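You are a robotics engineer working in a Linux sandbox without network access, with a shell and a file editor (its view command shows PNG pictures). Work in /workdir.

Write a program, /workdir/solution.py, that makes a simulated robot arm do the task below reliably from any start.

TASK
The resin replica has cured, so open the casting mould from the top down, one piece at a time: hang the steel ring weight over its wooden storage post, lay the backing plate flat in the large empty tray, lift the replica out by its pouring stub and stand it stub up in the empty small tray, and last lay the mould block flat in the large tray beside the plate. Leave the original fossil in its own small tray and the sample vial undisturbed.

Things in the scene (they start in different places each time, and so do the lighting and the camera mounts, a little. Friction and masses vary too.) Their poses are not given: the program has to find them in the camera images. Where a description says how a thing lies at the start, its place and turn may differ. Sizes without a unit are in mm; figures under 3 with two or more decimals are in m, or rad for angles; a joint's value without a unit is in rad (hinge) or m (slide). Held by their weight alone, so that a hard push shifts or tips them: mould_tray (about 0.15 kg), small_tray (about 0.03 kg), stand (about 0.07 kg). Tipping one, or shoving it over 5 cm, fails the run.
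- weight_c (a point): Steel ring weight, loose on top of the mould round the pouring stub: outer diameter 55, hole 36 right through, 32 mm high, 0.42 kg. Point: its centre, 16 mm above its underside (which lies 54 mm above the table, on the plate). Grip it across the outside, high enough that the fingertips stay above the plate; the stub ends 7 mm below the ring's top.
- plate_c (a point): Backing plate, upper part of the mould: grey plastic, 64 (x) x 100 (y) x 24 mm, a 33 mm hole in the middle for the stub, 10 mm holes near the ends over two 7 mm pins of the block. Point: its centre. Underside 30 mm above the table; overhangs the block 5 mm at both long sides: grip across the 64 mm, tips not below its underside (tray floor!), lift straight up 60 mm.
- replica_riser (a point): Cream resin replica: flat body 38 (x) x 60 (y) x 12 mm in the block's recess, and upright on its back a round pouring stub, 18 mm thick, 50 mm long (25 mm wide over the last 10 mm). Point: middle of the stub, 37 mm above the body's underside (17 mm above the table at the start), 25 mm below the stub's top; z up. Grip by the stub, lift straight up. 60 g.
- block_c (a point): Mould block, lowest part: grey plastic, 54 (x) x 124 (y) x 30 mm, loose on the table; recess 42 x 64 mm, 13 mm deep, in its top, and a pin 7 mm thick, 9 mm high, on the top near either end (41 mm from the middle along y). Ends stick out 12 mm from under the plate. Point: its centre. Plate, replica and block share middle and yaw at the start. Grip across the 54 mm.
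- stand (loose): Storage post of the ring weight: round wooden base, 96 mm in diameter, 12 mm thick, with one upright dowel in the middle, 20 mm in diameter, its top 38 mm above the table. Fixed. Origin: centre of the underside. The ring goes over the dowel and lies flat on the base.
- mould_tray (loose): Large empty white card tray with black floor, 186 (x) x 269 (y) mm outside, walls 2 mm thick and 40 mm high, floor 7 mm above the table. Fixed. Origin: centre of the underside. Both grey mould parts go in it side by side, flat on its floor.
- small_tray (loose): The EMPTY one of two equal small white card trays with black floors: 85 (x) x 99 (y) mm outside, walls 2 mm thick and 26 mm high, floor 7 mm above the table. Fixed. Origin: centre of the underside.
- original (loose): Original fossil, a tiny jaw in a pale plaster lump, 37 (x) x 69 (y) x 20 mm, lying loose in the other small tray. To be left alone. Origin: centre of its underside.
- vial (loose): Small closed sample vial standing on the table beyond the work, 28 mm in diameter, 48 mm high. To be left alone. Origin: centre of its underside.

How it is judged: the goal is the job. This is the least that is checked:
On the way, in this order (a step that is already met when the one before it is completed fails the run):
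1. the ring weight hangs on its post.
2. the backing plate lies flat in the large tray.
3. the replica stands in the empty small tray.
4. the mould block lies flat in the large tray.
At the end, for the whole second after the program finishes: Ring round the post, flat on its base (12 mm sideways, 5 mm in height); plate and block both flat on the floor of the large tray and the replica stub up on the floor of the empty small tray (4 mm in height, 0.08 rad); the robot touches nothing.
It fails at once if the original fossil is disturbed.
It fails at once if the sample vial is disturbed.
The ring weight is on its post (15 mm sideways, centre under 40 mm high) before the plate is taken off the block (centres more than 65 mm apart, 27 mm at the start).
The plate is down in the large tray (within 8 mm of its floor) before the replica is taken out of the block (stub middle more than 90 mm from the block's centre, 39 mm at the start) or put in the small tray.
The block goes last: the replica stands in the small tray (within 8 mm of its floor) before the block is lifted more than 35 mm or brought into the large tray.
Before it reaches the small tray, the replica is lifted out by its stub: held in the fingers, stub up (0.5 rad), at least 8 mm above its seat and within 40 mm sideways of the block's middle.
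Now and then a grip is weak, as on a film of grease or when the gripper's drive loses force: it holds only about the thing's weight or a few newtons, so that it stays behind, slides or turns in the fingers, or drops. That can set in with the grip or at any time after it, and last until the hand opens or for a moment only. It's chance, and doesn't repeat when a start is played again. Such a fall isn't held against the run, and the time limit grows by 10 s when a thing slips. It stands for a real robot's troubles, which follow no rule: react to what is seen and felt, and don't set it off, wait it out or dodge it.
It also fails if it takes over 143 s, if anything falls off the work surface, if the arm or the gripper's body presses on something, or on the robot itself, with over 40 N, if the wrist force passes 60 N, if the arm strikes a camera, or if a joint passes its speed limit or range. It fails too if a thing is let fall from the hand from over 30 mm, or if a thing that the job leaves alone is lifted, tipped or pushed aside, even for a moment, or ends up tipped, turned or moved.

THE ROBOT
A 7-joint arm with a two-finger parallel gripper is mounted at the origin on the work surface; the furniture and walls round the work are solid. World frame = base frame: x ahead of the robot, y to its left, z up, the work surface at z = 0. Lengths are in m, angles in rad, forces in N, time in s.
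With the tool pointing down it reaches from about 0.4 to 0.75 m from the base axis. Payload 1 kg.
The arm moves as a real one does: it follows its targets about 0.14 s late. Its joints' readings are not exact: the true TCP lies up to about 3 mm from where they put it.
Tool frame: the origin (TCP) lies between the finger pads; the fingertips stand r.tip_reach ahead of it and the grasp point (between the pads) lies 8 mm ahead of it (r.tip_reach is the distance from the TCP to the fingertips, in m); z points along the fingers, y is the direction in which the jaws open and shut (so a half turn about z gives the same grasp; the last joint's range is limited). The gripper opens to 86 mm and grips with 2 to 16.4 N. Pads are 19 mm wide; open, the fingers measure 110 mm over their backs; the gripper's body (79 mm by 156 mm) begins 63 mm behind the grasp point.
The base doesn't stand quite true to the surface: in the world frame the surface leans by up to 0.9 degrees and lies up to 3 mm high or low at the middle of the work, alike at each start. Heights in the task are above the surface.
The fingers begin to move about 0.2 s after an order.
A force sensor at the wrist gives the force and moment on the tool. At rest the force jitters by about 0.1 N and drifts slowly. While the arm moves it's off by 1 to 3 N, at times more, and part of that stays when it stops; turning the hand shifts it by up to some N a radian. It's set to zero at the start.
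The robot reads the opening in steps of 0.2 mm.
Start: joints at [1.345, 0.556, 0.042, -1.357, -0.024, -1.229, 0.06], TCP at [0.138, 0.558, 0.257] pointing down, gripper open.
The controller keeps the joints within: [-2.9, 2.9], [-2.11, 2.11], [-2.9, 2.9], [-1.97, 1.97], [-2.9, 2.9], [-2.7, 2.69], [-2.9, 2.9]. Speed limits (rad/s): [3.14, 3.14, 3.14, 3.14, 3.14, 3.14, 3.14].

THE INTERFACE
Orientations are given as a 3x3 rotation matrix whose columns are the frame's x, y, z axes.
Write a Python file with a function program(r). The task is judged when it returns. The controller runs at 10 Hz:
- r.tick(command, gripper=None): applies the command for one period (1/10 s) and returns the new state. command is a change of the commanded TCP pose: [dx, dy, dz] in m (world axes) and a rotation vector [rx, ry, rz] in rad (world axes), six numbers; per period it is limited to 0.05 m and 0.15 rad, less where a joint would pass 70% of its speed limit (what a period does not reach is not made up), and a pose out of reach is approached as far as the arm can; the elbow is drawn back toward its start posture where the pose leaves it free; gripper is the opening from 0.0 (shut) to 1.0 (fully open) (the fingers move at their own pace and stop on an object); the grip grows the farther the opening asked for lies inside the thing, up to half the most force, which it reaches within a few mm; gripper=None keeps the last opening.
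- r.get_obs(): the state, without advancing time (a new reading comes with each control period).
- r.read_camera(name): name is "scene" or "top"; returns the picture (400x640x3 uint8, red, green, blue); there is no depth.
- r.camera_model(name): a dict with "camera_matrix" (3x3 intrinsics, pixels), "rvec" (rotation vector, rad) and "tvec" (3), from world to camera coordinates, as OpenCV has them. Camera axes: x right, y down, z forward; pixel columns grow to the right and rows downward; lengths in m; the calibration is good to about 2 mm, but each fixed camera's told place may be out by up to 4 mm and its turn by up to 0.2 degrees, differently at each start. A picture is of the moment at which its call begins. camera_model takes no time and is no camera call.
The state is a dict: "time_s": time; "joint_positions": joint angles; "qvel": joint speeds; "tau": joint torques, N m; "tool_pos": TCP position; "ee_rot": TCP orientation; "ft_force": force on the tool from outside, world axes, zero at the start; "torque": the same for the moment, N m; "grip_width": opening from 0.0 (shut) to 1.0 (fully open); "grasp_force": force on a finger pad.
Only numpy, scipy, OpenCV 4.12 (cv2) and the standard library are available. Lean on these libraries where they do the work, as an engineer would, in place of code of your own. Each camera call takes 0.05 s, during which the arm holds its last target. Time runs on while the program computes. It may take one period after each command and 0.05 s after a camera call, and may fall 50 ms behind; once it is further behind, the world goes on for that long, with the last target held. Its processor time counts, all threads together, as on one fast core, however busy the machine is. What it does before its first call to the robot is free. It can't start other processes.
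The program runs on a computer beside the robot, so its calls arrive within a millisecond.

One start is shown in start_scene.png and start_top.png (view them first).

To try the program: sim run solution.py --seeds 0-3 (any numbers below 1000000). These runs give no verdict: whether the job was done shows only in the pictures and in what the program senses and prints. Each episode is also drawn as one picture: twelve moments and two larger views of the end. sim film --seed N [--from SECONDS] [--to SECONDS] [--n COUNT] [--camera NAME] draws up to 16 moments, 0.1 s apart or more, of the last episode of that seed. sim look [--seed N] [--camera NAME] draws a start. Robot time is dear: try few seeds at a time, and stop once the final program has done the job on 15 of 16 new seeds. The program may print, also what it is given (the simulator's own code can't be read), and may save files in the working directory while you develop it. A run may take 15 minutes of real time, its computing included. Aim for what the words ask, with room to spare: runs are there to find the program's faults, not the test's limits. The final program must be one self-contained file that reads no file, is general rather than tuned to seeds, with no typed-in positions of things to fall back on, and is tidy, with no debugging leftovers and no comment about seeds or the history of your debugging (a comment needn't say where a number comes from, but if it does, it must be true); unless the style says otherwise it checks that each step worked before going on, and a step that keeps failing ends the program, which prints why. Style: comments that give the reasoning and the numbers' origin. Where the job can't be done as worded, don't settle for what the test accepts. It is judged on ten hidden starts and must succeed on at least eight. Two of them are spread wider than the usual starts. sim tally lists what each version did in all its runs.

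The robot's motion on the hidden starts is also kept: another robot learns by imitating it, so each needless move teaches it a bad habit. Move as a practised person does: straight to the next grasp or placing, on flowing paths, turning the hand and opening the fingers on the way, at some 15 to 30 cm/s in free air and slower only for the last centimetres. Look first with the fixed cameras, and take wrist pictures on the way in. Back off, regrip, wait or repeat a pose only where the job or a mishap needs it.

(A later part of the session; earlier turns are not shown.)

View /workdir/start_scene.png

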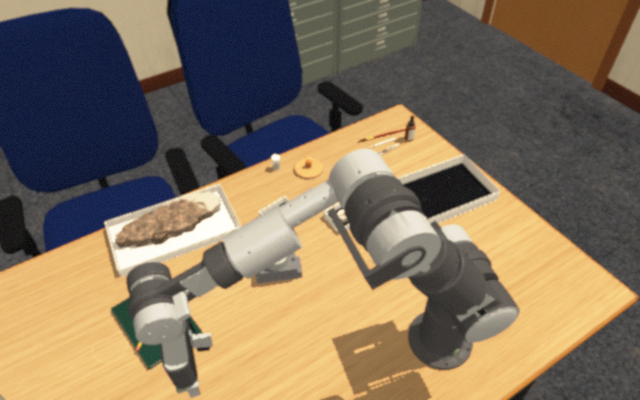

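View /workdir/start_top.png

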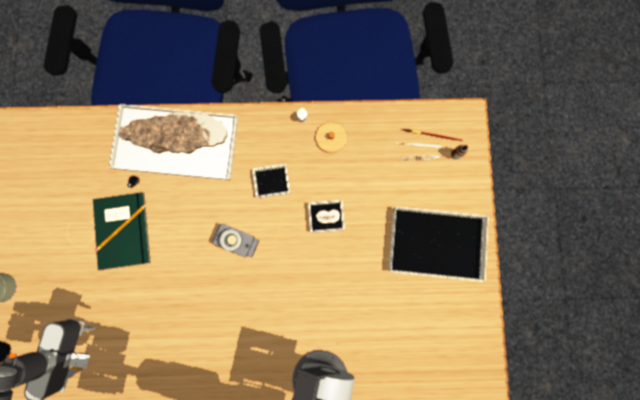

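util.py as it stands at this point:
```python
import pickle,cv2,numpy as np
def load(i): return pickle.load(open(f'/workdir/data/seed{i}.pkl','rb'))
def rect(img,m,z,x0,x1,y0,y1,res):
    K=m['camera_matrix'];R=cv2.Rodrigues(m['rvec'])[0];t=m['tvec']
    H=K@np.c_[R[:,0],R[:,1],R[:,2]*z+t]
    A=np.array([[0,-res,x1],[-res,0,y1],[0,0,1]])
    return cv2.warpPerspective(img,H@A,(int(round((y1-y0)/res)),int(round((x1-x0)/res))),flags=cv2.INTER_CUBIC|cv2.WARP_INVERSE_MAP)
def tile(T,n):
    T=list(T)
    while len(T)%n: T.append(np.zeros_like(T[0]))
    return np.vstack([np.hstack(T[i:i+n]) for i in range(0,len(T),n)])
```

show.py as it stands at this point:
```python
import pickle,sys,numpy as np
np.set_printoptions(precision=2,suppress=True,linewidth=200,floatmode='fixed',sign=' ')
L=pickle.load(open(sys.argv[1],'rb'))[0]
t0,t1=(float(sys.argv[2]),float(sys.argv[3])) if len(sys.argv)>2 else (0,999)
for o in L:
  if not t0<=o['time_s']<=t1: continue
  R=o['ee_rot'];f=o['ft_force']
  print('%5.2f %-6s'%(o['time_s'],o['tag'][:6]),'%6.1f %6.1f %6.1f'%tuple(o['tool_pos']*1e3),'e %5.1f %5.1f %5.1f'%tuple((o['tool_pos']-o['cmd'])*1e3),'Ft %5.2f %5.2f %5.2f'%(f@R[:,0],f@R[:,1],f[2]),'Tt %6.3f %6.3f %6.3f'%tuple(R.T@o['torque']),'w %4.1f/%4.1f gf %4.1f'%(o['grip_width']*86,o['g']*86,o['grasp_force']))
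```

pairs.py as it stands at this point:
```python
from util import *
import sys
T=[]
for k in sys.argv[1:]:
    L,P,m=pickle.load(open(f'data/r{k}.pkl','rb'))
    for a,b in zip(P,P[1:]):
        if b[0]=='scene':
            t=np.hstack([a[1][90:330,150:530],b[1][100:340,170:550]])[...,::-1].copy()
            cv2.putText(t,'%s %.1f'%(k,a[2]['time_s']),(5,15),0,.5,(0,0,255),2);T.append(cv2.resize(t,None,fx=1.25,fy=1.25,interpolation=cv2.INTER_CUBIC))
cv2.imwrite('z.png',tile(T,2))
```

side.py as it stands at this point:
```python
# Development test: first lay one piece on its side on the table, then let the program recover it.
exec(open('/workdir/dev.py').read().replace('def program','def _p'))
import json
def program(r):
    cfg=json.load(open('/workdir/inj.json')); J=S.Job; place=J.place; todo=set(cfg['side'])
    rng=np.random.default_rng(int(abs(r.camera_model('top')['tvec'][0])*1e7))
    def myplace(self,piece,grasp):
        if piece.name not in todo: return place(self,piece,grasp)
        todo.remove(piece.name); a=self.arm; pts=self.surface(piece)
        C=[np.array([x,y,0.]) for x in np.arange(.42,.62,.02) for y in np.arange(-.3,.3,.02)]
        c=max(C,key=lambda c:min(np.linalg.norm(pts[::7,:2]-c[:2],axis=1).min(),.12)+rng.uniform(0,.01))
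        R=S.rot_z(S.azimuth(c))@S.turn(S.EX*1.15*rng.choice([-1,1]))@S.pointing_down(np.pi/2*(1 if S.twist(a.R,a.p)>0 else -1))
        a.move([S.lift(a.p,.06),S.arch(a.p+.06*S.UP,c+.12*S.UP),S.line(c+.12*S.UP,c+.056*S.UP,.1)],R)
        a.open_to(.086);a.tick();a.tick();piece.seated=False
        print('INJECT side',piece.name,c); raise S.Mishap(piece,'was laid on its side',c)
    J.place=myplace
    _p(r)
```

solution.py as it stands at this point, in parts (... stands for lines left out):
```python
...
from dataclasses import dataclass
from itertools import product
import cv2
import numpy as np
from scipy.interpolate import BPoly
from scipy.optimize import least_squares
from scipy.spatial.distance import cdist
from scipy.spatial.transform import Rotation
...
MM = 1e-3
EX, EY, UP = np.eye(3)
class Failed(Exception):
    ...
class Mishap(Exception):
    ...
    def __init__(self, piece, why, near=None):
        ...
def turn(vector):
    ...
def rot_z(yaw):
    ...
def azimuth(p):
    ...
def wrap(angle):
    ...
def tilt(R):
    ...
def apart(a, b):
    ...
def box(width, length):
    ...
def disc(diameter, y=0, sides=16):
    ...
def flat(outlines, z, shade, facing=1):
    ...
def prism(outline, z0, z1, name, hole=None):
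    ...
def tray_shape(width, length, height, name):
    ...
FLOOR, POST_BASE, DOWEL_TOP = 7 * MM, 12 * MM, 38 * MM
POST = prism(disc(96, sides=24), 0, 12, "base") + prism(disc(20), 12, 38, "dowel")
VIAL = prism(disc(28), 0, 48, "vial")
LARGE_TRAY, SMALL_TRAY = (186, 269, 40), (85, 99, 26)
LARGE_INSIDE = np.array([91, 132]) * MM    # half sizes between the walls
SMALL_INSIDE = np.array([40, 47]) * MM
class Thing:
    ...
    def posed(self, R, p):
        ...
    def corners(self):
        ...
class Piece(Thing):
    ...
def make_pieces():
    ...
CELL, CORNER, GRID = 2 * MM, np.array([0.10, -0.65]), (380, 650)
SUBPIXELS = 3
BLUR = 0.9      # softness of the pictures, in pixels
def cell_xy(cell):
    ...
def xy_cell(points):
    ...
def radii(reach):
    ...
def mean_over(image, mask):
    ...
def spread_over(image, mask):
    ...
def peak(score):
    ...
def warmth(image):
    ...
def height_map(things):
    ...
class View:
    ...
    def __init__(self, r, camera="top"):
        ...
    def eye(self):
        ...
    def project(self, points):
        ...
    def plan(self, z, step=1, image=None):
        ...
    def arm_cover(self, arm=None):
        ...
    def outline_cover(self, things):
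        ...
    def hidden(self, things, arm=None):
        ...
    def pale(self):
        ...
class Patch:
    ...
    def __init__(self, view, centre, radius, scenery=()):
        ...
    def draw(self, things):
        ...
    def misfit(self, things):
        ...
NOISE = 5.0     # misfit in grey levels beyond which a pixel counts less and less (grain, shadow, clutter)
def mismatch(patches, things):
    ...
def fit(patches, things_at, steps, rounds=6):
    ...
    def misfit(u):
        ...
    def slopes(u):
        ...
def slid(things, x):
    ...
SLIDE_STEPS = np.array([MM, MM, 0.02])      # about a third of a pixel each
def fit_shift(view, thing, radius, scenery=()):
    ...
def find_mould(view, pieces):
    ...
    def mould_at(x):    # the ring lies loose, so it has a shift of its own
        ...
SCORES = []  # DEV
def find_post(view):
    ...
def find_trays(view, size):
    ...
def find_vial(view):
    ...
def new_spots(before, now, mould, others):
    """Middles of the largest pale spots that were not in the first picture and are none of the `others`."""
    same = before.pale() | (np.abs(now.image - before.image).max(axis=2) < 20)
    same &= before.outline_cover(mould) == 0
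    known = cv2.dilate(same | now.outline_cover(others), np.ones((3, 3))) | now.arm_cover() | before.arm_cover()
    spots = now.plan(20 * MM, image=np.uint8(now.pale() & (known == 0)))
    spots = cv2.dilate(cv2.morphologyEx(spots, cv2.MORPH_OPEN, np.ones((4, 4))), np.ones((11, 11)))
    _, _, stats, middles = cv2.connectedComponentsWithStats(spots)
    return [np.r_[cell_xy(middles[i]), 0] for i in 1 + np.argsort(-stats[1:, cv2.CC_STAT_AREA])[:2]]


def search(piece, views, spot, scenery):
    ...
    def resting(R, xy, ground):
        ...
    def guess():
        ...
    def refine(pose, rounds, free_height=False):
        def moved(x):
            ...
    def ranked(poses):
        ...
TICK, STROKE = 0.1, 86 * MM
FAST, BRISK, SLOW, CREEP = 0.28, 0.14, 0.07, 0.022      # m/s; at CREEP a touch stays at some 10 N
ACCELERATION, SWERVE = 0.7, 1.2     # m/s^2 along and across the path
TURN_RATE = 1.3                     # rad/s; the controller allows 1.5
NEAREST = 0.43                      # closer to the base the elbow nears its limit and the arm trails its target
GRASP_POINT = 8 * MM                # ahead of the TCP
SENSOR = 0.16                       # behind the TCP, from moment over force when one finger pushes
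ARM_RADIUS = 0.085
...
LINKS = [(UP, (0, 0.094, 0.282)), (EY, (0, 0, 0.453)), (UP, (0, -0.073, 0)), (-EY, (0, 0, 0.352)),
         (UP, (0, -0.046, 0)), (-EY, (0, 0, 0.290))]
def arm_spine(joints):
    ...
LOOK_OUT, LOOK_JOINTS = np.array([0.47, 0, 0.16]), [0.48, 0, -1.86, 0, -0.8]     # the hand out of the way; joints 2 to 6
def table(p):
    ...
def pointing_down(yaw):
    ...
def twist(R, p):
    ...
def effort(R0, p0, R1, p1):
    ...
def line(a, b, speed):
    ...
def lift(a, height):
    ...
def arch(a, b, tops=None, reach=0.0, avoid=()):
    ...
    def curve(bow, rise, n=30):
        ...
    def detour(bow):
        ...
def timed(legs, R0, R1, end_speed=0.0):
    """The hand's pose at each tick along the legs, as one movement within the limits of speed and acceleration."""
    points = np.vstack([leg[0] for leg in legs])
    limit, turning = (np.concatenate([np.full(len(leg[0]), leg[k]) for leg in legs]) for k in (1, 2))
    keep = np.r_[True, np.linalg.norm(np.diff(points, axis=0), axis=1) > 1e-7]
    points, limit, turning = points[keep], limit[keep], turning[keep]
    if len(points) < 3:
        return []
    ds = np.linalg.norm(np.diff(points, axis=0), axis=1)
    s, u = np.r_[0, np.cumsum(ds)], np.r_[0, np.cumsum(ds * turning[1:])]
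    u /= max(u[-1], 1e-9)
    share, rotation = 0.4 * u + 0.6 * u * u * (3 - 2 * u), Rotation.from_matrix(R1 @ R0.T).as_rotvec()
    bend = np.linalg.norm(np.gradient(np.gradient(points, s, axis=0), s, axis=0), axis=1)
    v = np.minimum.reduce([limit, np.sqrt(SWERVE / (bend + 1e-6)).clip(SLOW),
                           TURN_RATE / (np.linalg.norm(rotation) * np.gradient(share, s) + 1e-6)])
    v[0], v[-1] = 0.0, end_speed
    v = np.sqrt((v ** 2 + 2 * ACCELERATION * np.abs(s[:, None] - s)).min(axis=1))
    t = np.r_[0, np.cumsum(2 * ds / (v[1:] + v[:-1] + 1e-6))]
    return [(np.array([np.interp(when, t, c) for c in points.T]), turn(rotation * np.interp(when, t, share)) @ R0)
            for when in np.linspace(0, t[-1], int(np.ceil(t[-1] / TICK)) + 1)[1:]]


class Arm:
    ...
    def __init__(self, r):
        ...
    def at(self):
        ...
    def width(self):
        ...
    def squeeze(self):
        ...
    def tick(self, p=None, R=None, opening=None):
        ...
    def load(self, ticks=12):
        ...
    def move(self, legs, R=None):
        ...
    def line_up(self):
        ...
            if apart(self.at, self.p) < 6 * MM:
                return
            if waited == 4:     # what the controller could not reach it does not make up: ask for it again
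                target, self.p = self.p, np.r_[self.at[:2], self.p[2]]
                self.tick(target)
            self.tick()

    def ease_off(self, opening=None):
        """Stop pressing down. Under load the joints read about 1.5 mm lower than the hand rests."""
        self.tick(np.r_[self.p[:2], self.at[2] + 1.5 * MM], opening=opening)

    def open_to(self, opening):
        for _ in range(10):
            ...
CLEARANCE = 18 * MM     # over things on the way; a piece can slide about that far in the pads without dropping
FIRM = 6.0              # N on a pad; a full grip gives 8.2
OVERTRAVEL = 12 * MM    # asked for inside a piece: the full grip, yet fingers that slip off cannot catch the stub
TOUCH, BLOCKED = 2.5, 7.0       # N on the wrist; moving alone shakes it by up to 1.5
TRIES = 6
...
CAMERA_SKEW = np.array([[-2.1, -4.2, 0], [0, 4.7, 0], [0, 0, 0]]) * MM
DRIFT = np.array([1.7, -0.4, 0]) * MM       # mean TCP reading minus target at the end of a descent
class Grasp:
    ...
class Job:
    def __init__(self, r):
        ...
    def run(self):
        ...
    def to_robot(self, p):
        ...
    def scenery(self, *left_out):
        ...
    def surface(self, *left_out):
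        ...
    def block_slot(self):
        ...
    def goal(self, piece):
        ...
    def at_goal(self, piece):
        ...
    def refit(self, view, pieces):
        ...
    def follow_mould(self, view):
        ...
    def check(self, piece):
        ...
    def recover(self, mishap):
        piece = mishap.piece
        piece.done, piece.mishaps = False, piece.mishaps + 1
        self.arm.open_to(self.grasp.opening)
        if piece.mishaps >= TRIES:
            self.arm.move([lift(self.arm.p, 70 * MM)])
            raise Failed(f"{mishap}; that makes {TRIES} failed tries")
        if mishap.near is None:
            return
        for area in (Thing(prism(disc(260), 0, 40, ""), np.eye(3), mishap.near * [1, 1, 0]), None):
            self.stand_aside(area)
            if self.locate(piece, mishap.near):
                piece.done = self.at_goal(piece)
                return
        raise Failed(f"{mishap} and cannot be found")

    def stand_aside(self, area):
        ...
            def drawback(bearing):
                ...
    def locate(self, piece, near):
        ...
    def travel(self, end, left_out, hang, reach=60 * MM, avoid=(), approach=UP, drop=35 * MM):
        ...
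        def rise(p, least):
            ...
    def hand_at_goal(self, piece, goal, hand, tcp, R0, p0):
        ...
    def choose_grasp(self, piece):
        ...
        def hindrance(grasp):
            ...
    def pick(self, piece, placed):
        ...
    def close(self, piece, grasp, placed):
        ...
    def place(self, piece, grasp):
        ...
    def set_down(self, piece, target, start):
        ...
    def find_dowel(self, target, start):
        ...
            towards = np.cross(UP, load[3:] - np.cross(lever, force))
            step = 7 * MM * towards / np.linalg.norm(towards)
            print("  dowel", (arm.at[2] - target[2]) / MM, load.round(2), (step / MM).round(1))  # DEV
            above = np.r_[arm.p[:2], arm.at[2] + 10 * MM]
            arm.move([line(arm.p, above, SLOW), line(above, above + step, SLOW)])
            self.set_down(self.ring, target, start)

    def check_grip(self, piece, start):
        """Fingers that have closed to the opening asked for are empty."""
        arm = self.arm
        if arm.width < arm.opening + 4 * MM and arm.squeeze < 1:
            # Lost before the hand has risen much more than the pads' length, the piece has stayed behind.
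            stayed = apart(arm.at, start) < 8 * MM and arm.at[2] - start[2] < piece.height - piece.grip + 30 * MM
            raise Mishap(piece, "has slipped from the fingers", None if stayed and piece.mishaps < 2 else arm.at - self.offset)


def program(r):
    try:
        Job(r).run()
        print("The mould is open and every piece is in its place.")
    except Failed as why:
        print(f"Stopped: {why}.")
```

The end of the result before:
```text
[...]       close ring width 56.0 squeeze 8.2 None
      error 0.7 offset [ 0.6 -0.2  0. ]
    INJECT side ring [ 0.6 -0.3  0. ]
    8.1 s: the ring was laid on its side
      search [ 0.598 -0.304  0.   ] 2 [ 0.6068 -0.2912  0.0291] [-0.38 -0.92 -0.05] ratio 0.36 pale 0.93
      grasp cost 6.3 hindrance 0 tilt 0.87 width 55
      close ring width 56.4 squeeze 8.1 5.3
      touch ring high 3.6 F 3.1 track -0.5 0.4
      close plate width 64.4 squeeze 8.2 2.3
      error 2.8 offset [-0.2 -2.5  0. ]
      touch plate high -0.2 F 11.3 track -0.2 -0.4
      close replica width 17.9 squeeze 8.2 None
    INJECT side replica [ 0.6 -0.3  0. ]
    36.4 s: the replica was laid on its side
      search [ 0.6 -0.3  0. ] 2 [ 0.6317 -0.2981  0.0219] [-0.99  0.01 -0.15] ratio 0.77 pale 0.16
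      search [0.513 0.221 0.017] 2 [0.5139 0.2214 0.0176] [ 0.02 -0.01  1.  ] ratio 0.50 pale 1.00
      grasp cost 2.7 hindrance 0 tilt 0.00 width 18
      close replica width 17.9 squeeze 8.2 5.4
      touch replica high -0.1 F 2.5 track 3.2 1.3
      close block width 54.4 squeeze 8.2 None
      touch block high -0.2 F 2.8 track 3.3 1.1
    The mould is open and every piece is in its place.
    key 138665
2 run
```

```bash
cd /workdir; cat > pairs.py <<'E'
from util import *
import sys
T=[]
for k in sys.argv[1:]:
    L,P,m=pickle.load(open(f'data/r{k}.pkl','rb'))
    for a,b in zip(P,P[1:]):
        if b[0]=='scene' and a[0]=='top' and b[2]['time_s']-a[2]['time_s']<.12:
            t=np.hstack([a[1][90:330,150:530],b[1][100:340,170:550]])[...,::-1].copy()
            cv2.putText(t,'%s %.1f'%(k,a[2]['time_s']),(5,15),0,.5,(0,0,255),2);T.append(cv2.resize(t,None,fx=1.25,fy=1.25,interpolation=cv2.INTER_CUBIC))
cv2.imwrite('z.png',tile(T,2))
E
python3 pairs.py 226925 138665; cp data/r138665.pkl data/r3.pkl
```

View /workdir/z.png

```bash
cd /workdir; ls -t pics | head -3; cp pics/$(ls -t pics | grep _19 | head -1) z2.png
```

View /workdir/z2.png

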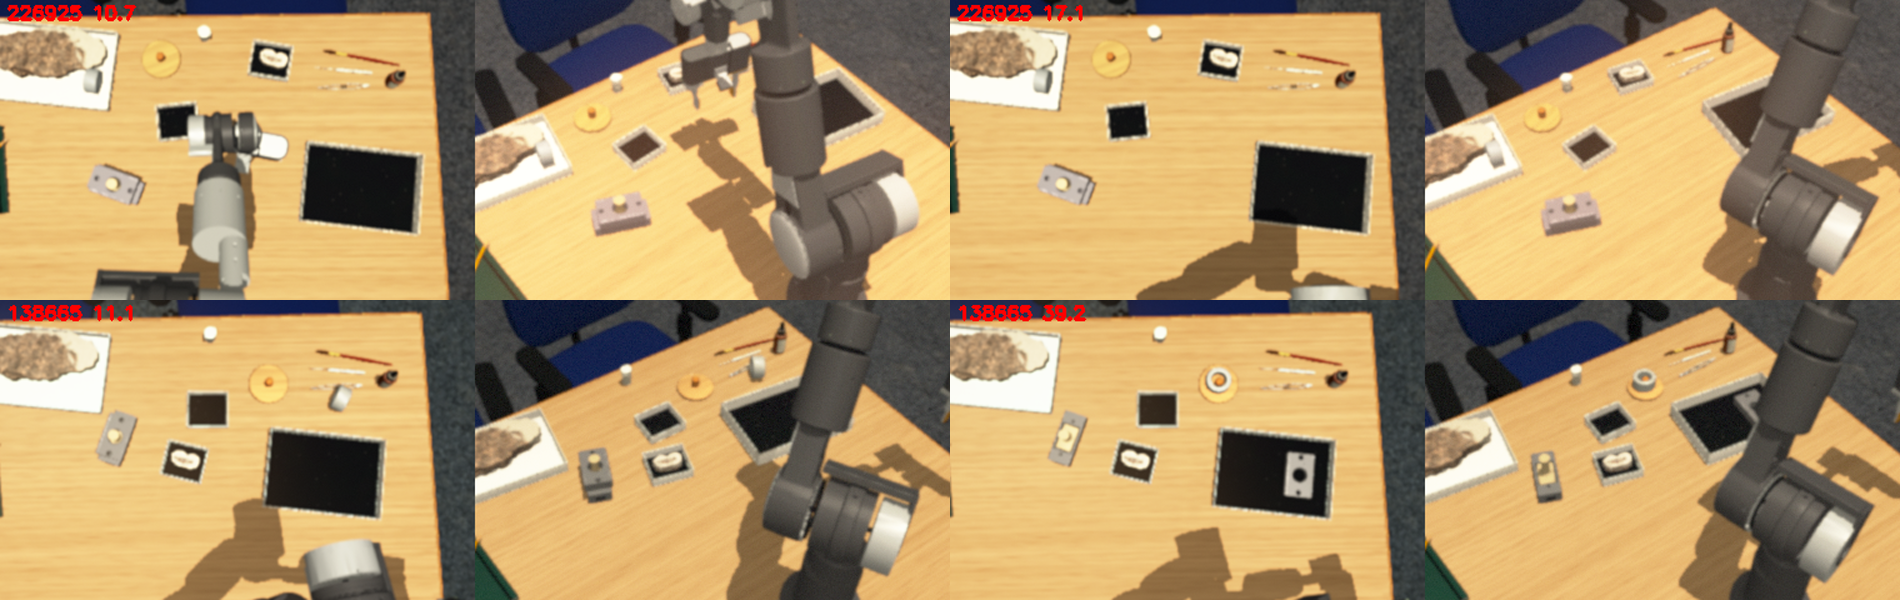

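```text
film_95_19.png
film_95_18.png
film_45_16.png
```

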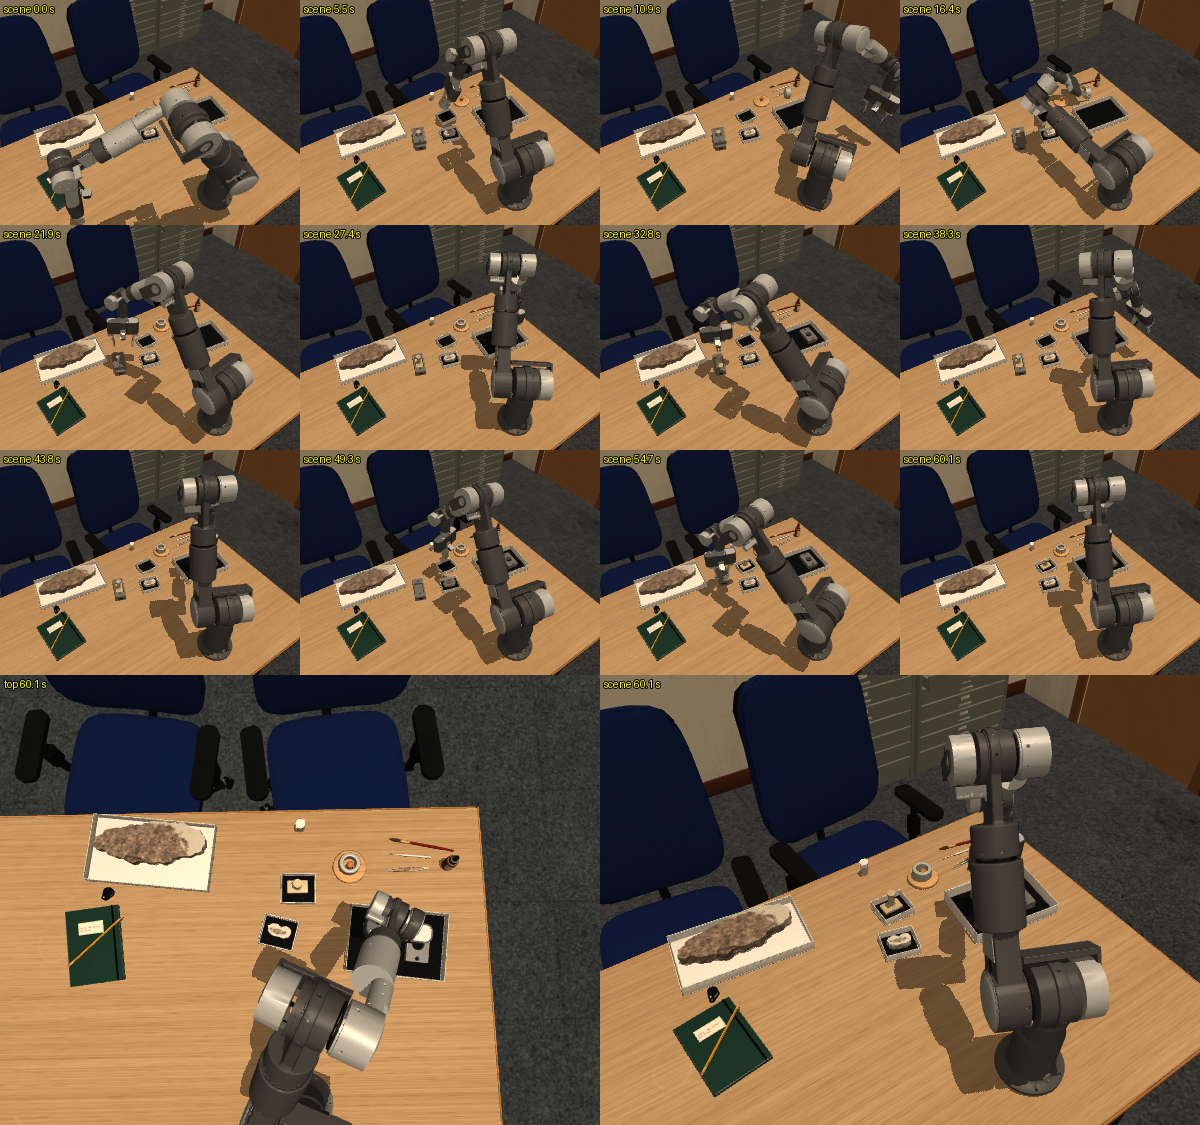

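```bash
cd /workdir; python3 show.py data/r138665.pkl 31.3 33.5; python3 - <<'E'
import pickle,numpy as np
L=pickle.load(open('/workdir/data/r138665.pkl','rb'))[0]
for o in L:
    if np.abs(o['qvel']).max()>1.8: print(round(o['time_s'],1),o['tag'],o['qvel'].round(1),o['joint_positions'].round(1))
E
```

```text
31.34 pick    514.1  219.8   66.9 e   1.1   1.1   6.2 Ft  0.18 -0.42 -0.62 Tt  0.002  0.001  0.005 w 46.0/46.0 gf  0.0
31.44 close   513.8  219.2   62.4 e   0.7   0.5   1.6 Ft  0.30  0.03 -1.16 Tt -0.024 -0.000  0.009 w 46.0/36.0 gf  0.0
31.59 close   514.4  218.8   61.4 e   1.4   0.1   0.7 Ft  0.27 -0.08 -0.43 Tt -0.017  0.010  0.003 w 42.0/26.0 gf  0.0
31.69 close   514.4  218.6   61.2 e   1.3  -0.1   0.5 Ft  0.19 -0.46 -0.30 Tt -0.015  0.002  0.005 w 36.7/16.0 gf  0.0
31.79 close   514.3  218.5   61.1 e   1.3  -0.2   0.4 Ft  0.15 -0.08 -0.11 Tt -0.013  0.005  0.009 w 28.1/ 6.0 gf  0.0
31.89 close   514.2  218.4   61.0 e   1.1  -0.3   0.2 Ft  0.32  0.09 -0.32 Tt -0.051  0.009 -0.001 w 18.4/ 6.0 gf  0.0
31.99 close   514.2  218.3   61.0 e   1.1  -0.4   0.2 Ft  0.34 -0.43  0.43 Tt -0.019 -0.022  0.005 w 17.9/ 6.0 gf  8.2
32.09 move    514.2  218.3   60.9 e  -0.0  -0.9  -2.9 Ft  0.27 -0.06  0.28 Tt -0.016 -0.032  0.013 w 17.9/ 6.0 gf  7.2
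32.19 move    513.3  217.9   60.9 e  -3.0  -2.1 -10.9 Ft  0.70 -0.12 -0.32 Tt  0.059  0.059 -0.001 w 17.9/ 6.0 gf  6.9
32.29 move    511.4  217.3   63.8 e  -4.7  -2.7 -20.6 Ft  0.63  0.44 -2.16 Tt -0.014  0.002 -0.002 w 17.9/ 6.0 gf  6.9
32.39 move    514.4  218.3   77.3 e  -0.0  -1.0 -20.5 Ft  0.25 -0.43 -0.94 Tt  0.004  0.045 -0.003 w 17.9/ 6.0 gf  6.9
32.49 move    514.9  218.7   92.8 e   1.8   0.0 -18.6 Ft  0.20  0.33 -0.68 Tt -0.001  0.008  0.001 w 17.7/ 6.0 gf  6.9
32.59 move    514.2  218.1  107.4 e   1.1  -0.0 -16.9 Ft  0.19  1.00 -0.57 Tt -0.034  0.005 -0.001 w 10.8/ 6.0 gf  0.0
32.69 move    514.8  217.9  120.8 e   0.2   8.8 -12.3 Ft  0.38  0.83 -0.29 Tt -0.009  0.009 -0.000 w  6.6/ 6.0 gf  0.0
32.79 move    515.5  212.6  130.3 e  -2.2  21.8  -8.3 Ft -0.58 -1.77 -0.15 Tt  0.067 -0.054  0.004 w  6.0/ 6.0 gf  0.0
32.89 move    519.7  195.4  137.4 e  -2.3  29.8  -4.7 Ft -0.82 -0.13 -0.01 Tt  0.008 -0.029 -0.002 w  6.0/ 6.0 gf  0.0
32.99 move    525.7  173.1  143.1 e  -0.7  34.3  -1.3 Ft  0.08 -1.46 -0.85 Tt  0.054 -0.022 -0.001 w  6.0/ 6.0 gf  0.0
33.09 move    529.1  145.6  147.4 e  -1.9  33.6   1.5 Ft -0.80 -0.34 -0.88 Tt -0.002 -0.070  0.003 w  6.0/ 6.0 gf  0.0
33.19 move    535.2  119.7  152.3 e  -0.2  34.6   5.4 Ft  0.72 -0.12  0.39 Tt  0.068 -0.041 -0.005 w  6.0/ 6.0 gf  0.0
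33.29 move    538.4   93.0  152.4 e  -1.6  34.8   4.9 Ft -0.19  0.52 -0.40 Tt  0.084 -0.110 -0.007 w  6.0/ 6.0 gf  0.0
33.39 move    540.0   65.4  151.4 e  -4.5  34.1   3.4 Ft  0.22 -0.48 -1.21 Tt  0.044 -0.167 -0.000 w  6.0/ 6.0 gf  0.0
33.49 move    545.0   39.0  151.1 e  -4.0  34.7   2.7 Ft  0.85 -0.38 -0.09 Tt  0.125 -0.172  0.001 w  6.0/ 6.0 gf  0.0
38.1 move [-0.9 -0.5  0.2 -0.2  1.   0.1 -2. ] [-0.3  0.6 -0.4 -1.9 -0.5 -0.5  1.5]
38.2 move [-1.  -0.4  0.3 -0.   1.1  0.  -2.1] [-0.4  0.6 -0.4 -2.  -0.4 -0.5  1.3]
38.3 move [-1.3 -0.4  0.5 -0.   0.9 -0.3 -2. ] [-0.5  0.5 -0.3 -2.  -0.3 -0.5  1.1]
38.4 move [-1.4 -0.4  0.7  0.   0.7 -0.4 -1.8] [-0.6  0.5 -0.3 -2.  -0.2 -0.6  0.9]
```

```bash
cd /workdir; python3 - <<'E'
import pickle,numpy as np,glob,itertools
for f in ['data/r138665.pkl','data/r217821.pkl','data/r133786.pkl','data/r149741.pkl']:
  L=pickle.load(open(f,'rb'))[0]
  for k,g in itertools.groupby(L,key=lambda o:o['grasp_force']>2):
    g=list(g)
    if k: print(f,'%.1f'%g[0]['time_s'],len(g),'w %.1f cmd %.1f'%(g[1]['grip_width']*86,g[2]['g']*86),np.round([o['grasp_force'] for o in g[:7]],1),'min %.1f'%min(o['grasp_force'] for o in g[:-1]))
E
```

```text
data/r138665.pkl 4.0 38 w 56.0 cmd 43.0 [8.2 8.2 8.2 8.2 8.2 8.2 8.2] min 8.2
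data/r138665.pkl 17.0 28 w 56.4 cmd 43.0 [8.1 8.1 8.1 8.1 8.1 8.1 8.1] min 8.1
data/r138665.pkl 23.6 43 w 64.4 cmd 52.0 [8.2 8.2 8.2 8.2 8.2 8.2 8.2] min 8.2
data/r138665.pkl 32.0 6 w 17.9 cmd 6.0 [8.2 7.2 6.9 6.9 6.9 6.9] min 6.9
data/r138665.pkl 47.1 35 w 17.9 cmd 6.0 [8.2 8.2 8.2 8.1 8.1 8.1 8.1] min 8.1
data/r138665.pkl 53.8 40 w 54.4 cmd 42.0 [4.6 8.2 8.2 8.2 8.2 8.2 8.2] min 4.6
data/r217821.pkl 3.5 6 w 56.0 cmd 0.0 [8.2 8.2 8.2 8.2 8.2 8.3] min 8.2
data/r217821.pkl 6.6 6 w 54.0 cmd 0.0 [8.2 8.2 8.2 8.2 8.2 8.2] min 8.2
data/r217821.pkl 16.1 39 w 56.0 cmd 0.0 [8.2 8.2 8.2 8.2 8.2 8.2 8.2] min 8.2
data/r217821.pkl 24.4 51 w 64.4 cmd 0.0 [8.2 8.2 8.2 8.2 8.2 8.2 8.2] min 8.2
data/r217821.pkl 34.6 34 w 17.9 cmd 0.0 [8.2 8.2 8.2 8.2 8.2 8.2 8.2] min 8.2
data/r217821.pkl 42.0 47 w 54.4 cmd 0.0 [8.2 8.2 8.2 8.2 8.2 8.2 8.2] min 8.2
data/r133786.pkl 3.2 6 w 56.0 cmd 0.0 [8.2 8.2 8.2 8.2 8.2 8.2] min 8.2
data/r133786.pkl 6.3 30 w 55.3 cmd 0.0 [8.1 8.  8.  8.  8.1 8.  8.1] min 8.0
data/r133786.pkl 12.9 47 w 64.4 cmd 0.0 [8.2 8.2 8.2 8.2 8.2 8.2 8.2] min 8.2
data/r133786.pkl 22.7 40 w 17.9 cmd 0.0 [8.2 8.2 8.2 8.2 8.2 8.2 8.2] min 8.2
data/r133786.pkl 31.4 6 w 54.2 cmd 0.0 [8.2 8.2 8.2 8.2 8.2 8.2] min 8.2
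data/r133786.pkl 35.0 40 w 54.2 cmd 0.0 [8.2 8.2 8.2 8.2 8.2 8.2 8.2] min 8.2
data/r149741.pkl 3.9 6 w 56.0 cmd 0.0 [8.2 8.2 8.2 8.2 8.2 8.3] min 8.2
data/r149741.pkl 7.0 28 w 54.0 cmd 0.0 [8.1 8.1 8.1 8.2 8.2 8.2 8.2] min 8.1
data/r149741.pkl 13.6 40 w 64.4 cmd 0.0 [8.2 8.2 8.2 8.2 8.2 8.2 8.2] min 8.2
data/r149741.pkl 21.8 29 w 17.9 cmd 0.0 [8.2 8.2 8.2 8.2 8.2 8.2 8.2] min 8.2
data/r149741.pkl 28.5 36 w 54.4 cmd 0.0 [8.2 8.2 8.2 8.2 8.2 8.2 8.2] min 8.2
```

```bash
cd /workdir; python3 - <<'E'
exec(open('ed.py').read())
between("    def check_grip(","def program(",'''    def check_grip(self, piece, start):
        """Fingers that close in on nothing are empty. They get one more tick, in case the piece only turned."""
        arm, lost_at = self.arm, self.arm.at
        if arm.squeeze > 1 or arm.width > self.grasp.width - 3 * MM:
            return
        arm.tick()
        if arm.squeeze < 1:
            # Lost before the hand has risen much more than the pads' length, the piece has stayed behind.
            stayed = apart(lost_at, start) < 8 * MM and lost_at[2] - start[2] < piece.height - piece.grip + 30 * MM
            raise Mishap(piece, "has slipped from the fingers", None if stayed and piece.mishaps < 2 else lost_at)


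''')
rep('''    same = before.pale() | (np.abs(now.image - before.image).max(axis=2) < 20)
''','''    same = np.abs(now.image - before.image).max(axis=2) < np.where(before.pale(), 40, 20)
''')
rep('''    bend = np.linalg.norm(''','''    sweep = np.linalg.norm(rotation * [2, 2, 1])      # tilting the hand swings the whole arm, so it counts double
    bend = np.linalg.norm(''')
rep("TURN_RATE / (np.linalg.norm(rotation) * np","TURN_RATE / (sweep * np")
rep('''    def ease_off(''','''    def resync(self):
        """At rest and free: take the pose reached as the commanded one, if a joint limit has parted them."""
        if np.linalg.norm(self.at - self.p) > 3 * MM or np.abs(self.state["ee_rot"] - self.R).max() > 0.02:
            self.p, self.R = self.at.copy(), self.state["ee_rot"].copy()

    def ease_off(''')
rep('''            if self.locate(piece, mishap.near):
''','''            found = self.locate(piece, mishap.near)
            self.arm.tick()
            self.arm.resync()
            if found:
''')
save()
E
sed -i 's/np.arange(.42,.62,.02) for y in np.arange(-.3,.3,.02)/np.arange(.46,.58,.02) for y in np.arange(-.24,.2,.02)/' side.py
cat > miss.py <<'E'
# Development test: aim the ring 12 mm beside the dowel.
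exec(open('/workdir/dev.py').read().replace('def program','def _p'))
def program(r):
    init=S.Job.__init__; a=np.random.default_rng(int(abs(r.camera_model('top')['tvec'][0])*1e7)).uniform(0,6.28)
    def myinit(self,r):
        init(self,r); d=.012*np.array([np.cos(a),np.sin(a),0]); self.post.p=self.post.p+d; print('INJECT post error',(d*1e3).round(1))
        for p in self.pieces[2:]: p.done=True
        pick=self.pick
        def mypick(piece,placed):
            g=pick(piece,placed)
            if piece is self.plate: raise S.Failed('test over')
            return g
        self.pick=mypick
    S.Job.__init__=myinit; _p(r)
E
echo '{"side":["replica"]}' > inj.json; sim run side.py --seeds 20-21 | tee -a all.log | grep -v "drawn\|printed\|refit"; python3 pairs.py 48176 179164; sim run miss.py --seeds 22-24 | grep -v "drawn\|printed"
```

View /workdir/z.png

```text
seed 20: ran (58.72 s, 6.17 s of it while the program computed)
  peaks (forces smoothed over 0.04 s; joint_speed as a share of its limit): {'wrist_N': 16.09, 'joint_speed': 0.7}
      close ring width 56.0 squeeze 8.2 3.4
      error 5.3 offset [4.4 1.4 0. ]
      touch ring high 0.0 F 8.0 track 0.1 -0.2
      close plate width 64.4 squeeze 8.2 -4.3
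      error -3.9 offset [3.3 4.7 0. ]
      touch plate high -0.1 F 8.6 track -0.4 -0.3
      close replica width 17.9 squeeze 8.2 None
    INJECT side replica [ 4.60000000e-01 -1.11022302e-16  0.00000000e+00]
    23.7 s: the replica was laid on its side
      search [0.481 0.572 0.   ] 2 [0.4806 0.583  0.0051] [-0.23 -0.01  0.97] ratio 0.35 pale 0.93
      grasp cost 1.3 hindrance 0 tilt 0.23 width 18
      close replica width 6.0 squeeze 0.0 None
    34.1 s: the replica is not between the fingers
      search [ 0.463 -0.059  0.   ] 1 [ 0.4608 -0.0548  0.0139] [-0.09 -0.42  0.9 ] ratio 0.49 pale 0.80
      grasp cost 1.6 hindrance 0 tilt 0.16 width 18
      close replica width 20.3 squeeze 7.5 None
      touch replica high 17.5 F 8.5 track 1.8 -3.5
    45.1 s: the replica came down +18 mm from its proper height
      search [0.628 0.344 0.   ] 2 [0.6106 0.3294 0.0175] [0.45 0.27 0.85] ratio 0.86 pale 1.00
      search [0.553 0.075 0.   ] 2 [0.5564 0.0763 0.0086] [-0.03  0.04  1.  ] ratio 0.46 pale 0.91
      close block width 54.2 squeeze 8.2 None
      touch block high -0.2 F 13.5 track -1.4 0.1
    The mould is open and every piece is in its place.
    key 48176
seed 21: ran (37.36 s, 8.66 s of it while the program computed)
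  peaks (forces smoothed over 0.04 s; joint_speed as a share of its limit): {'wrist_N': 11.83, 'joint_speed': 0.71}
      close ring width 56.0 squeeze 8.2 None
      error 0.7 offset [ 0.5 -0.3  0. ]
      touch ring high -0.0 F 5.1 track 0.3 -0.0
      close plate width 65.5 squeeze 8.0 6.3
      error 6.9 offset [-2.3 -5.6  0. ]
      touch plate high -0.9 F 6.2 track -0.4 0.5
      close replica width 17.9 squeeze 8.2 None
    INJECT side replica [ 0.46 -0.24  0.  ]
    24.0 s: the replica was laid on its side
      search [ 0.46 -0.24  0.  ] 1 [ 0.4581 -0.2219  0.0039] [ 0.03 -0.11  0.99] ratio 0.49 pale 0.25
      search [ 0.488 -0.131  0.017] 2 [ 0.4709 -0.1651  0.0207] [0.42 0.91 0.  ] ratio 0.92 pale 0.80
      search [ 0.46 -0.24  0.  ] 2 [ 0.4579 -0.2212  0.003 ] [-0.01 -0.1   1.  ] ratio 0.48 pale 0.26
      search [ 0.46 -0.24  0.  ] 2 [ 0.457  -0.2213  0.0036] [ 0.02 -0.1   0.99] ratio 0.50 pale 0.27
      search [ 0.488 -0.131  0.017] 2 [ 0.4695 -0.1658  0.0205] [ 0.39  0.92 -0.05] ratio 0.91 pale 0.79
    Stopped: the replica was laid on its side and cannot be found.
    key 179164
2 run
seed 22: ran (14.13 s, 0.48 s of it while the program computed)
  peaks (forces smoothed over 0.04 s; joint_speed as a share of its limit): {'wrist_N': 6.65, 'joint_speed': 0.2}
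    INJECT post error [7.  9.7 0. ]
      close ring width 56.0 squeeze 8.2 -7.3
      error -6.7 offset [-0.4  5.9  0. ]
      dowel 29.327527831988505 [-1.24  1.76  7.47  0.25  0.22 -0.  ] [ 1.  -6.9  0. ]
      touch ring high 3.1 F 12.7 track 0.3 -7.4
      refit plate+replica+block -0.4 0.1 -0.01 0.17 at 0.476 0.326 off -0.4 5.9 mould 0.476 0.326
      refit ring 1.4 -0.1 -0.03 0.45 at 0.670 -0.066 off -0.4 5.9 mould 0.476 0.326
      close plate width 64.6 squeeze 8.2 None
      error 0.7 offset [0.3 5.9 0. ]
    Stopped: test over.
    key 311
seed 23: ran (16.07 s, 0.32 s of it while the program computed)
  peaks (forces smoothed over 0.04 s; joint_speed as a share of its limit): {'wrist_N': 7.03, 'joint_speed': 0.53}
    INJECT post error [-8.7 -8.2  0. ]
      close ring width 56.0 squeeze 8.2 None
      error -0.9 offset [0.8 0.1 0. ]
      dowel 21.761055698920472 [-0.7  -0.68  6.9   0.01 -0.06  0.01] [ 5.7  4.1 -0. ]
      touch ring high 3.0 F 4.8 track 6.4 5.2
      refit plate+replica+block 0.5 1.1 0.00 0.33 at 0.358 -0.270 off 0.8 0.1 mould 0.358 -0.270
      refit ring -0.6 -1.9 0.07 0.59 at 0.614 0.029 off 0.8 0.1 mould 0.358 -0.270
      close plate width 64.4 squeeze 8.2 None
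      error -0.2 offset [0.8 0.2 0. ]
    Stopped: test over.
    key 303478
seed 24: ran (12.2 s, 0.25 s of it while the program computed)
  peaks (forces smoothed over 0.04 s; joint_speed as a share of its limit): {'wrist_N': 7.93, 'joint_speed': 0.32}
    INJECT post error [7.8 9.2 0. ]
      close ring width 56.0 squeeze 8.2 3.4
      error 4.2 offset [ 0.1 -3.6  0. ]
      touch ring high 1.9 F 3.0 track 0.2 -0.2
      refit ring -1.0 -0.2 0.00 0.46 at 0.705 -0.012 off 0.1 -3.6 mould 0.387 0.196
      close plate width 64.8 squeeze 8.1 4.3
      error 5.8 offset [ 5.1 -3.5  0. ]
    Stopped: test over.
    key 196665
3 run
```

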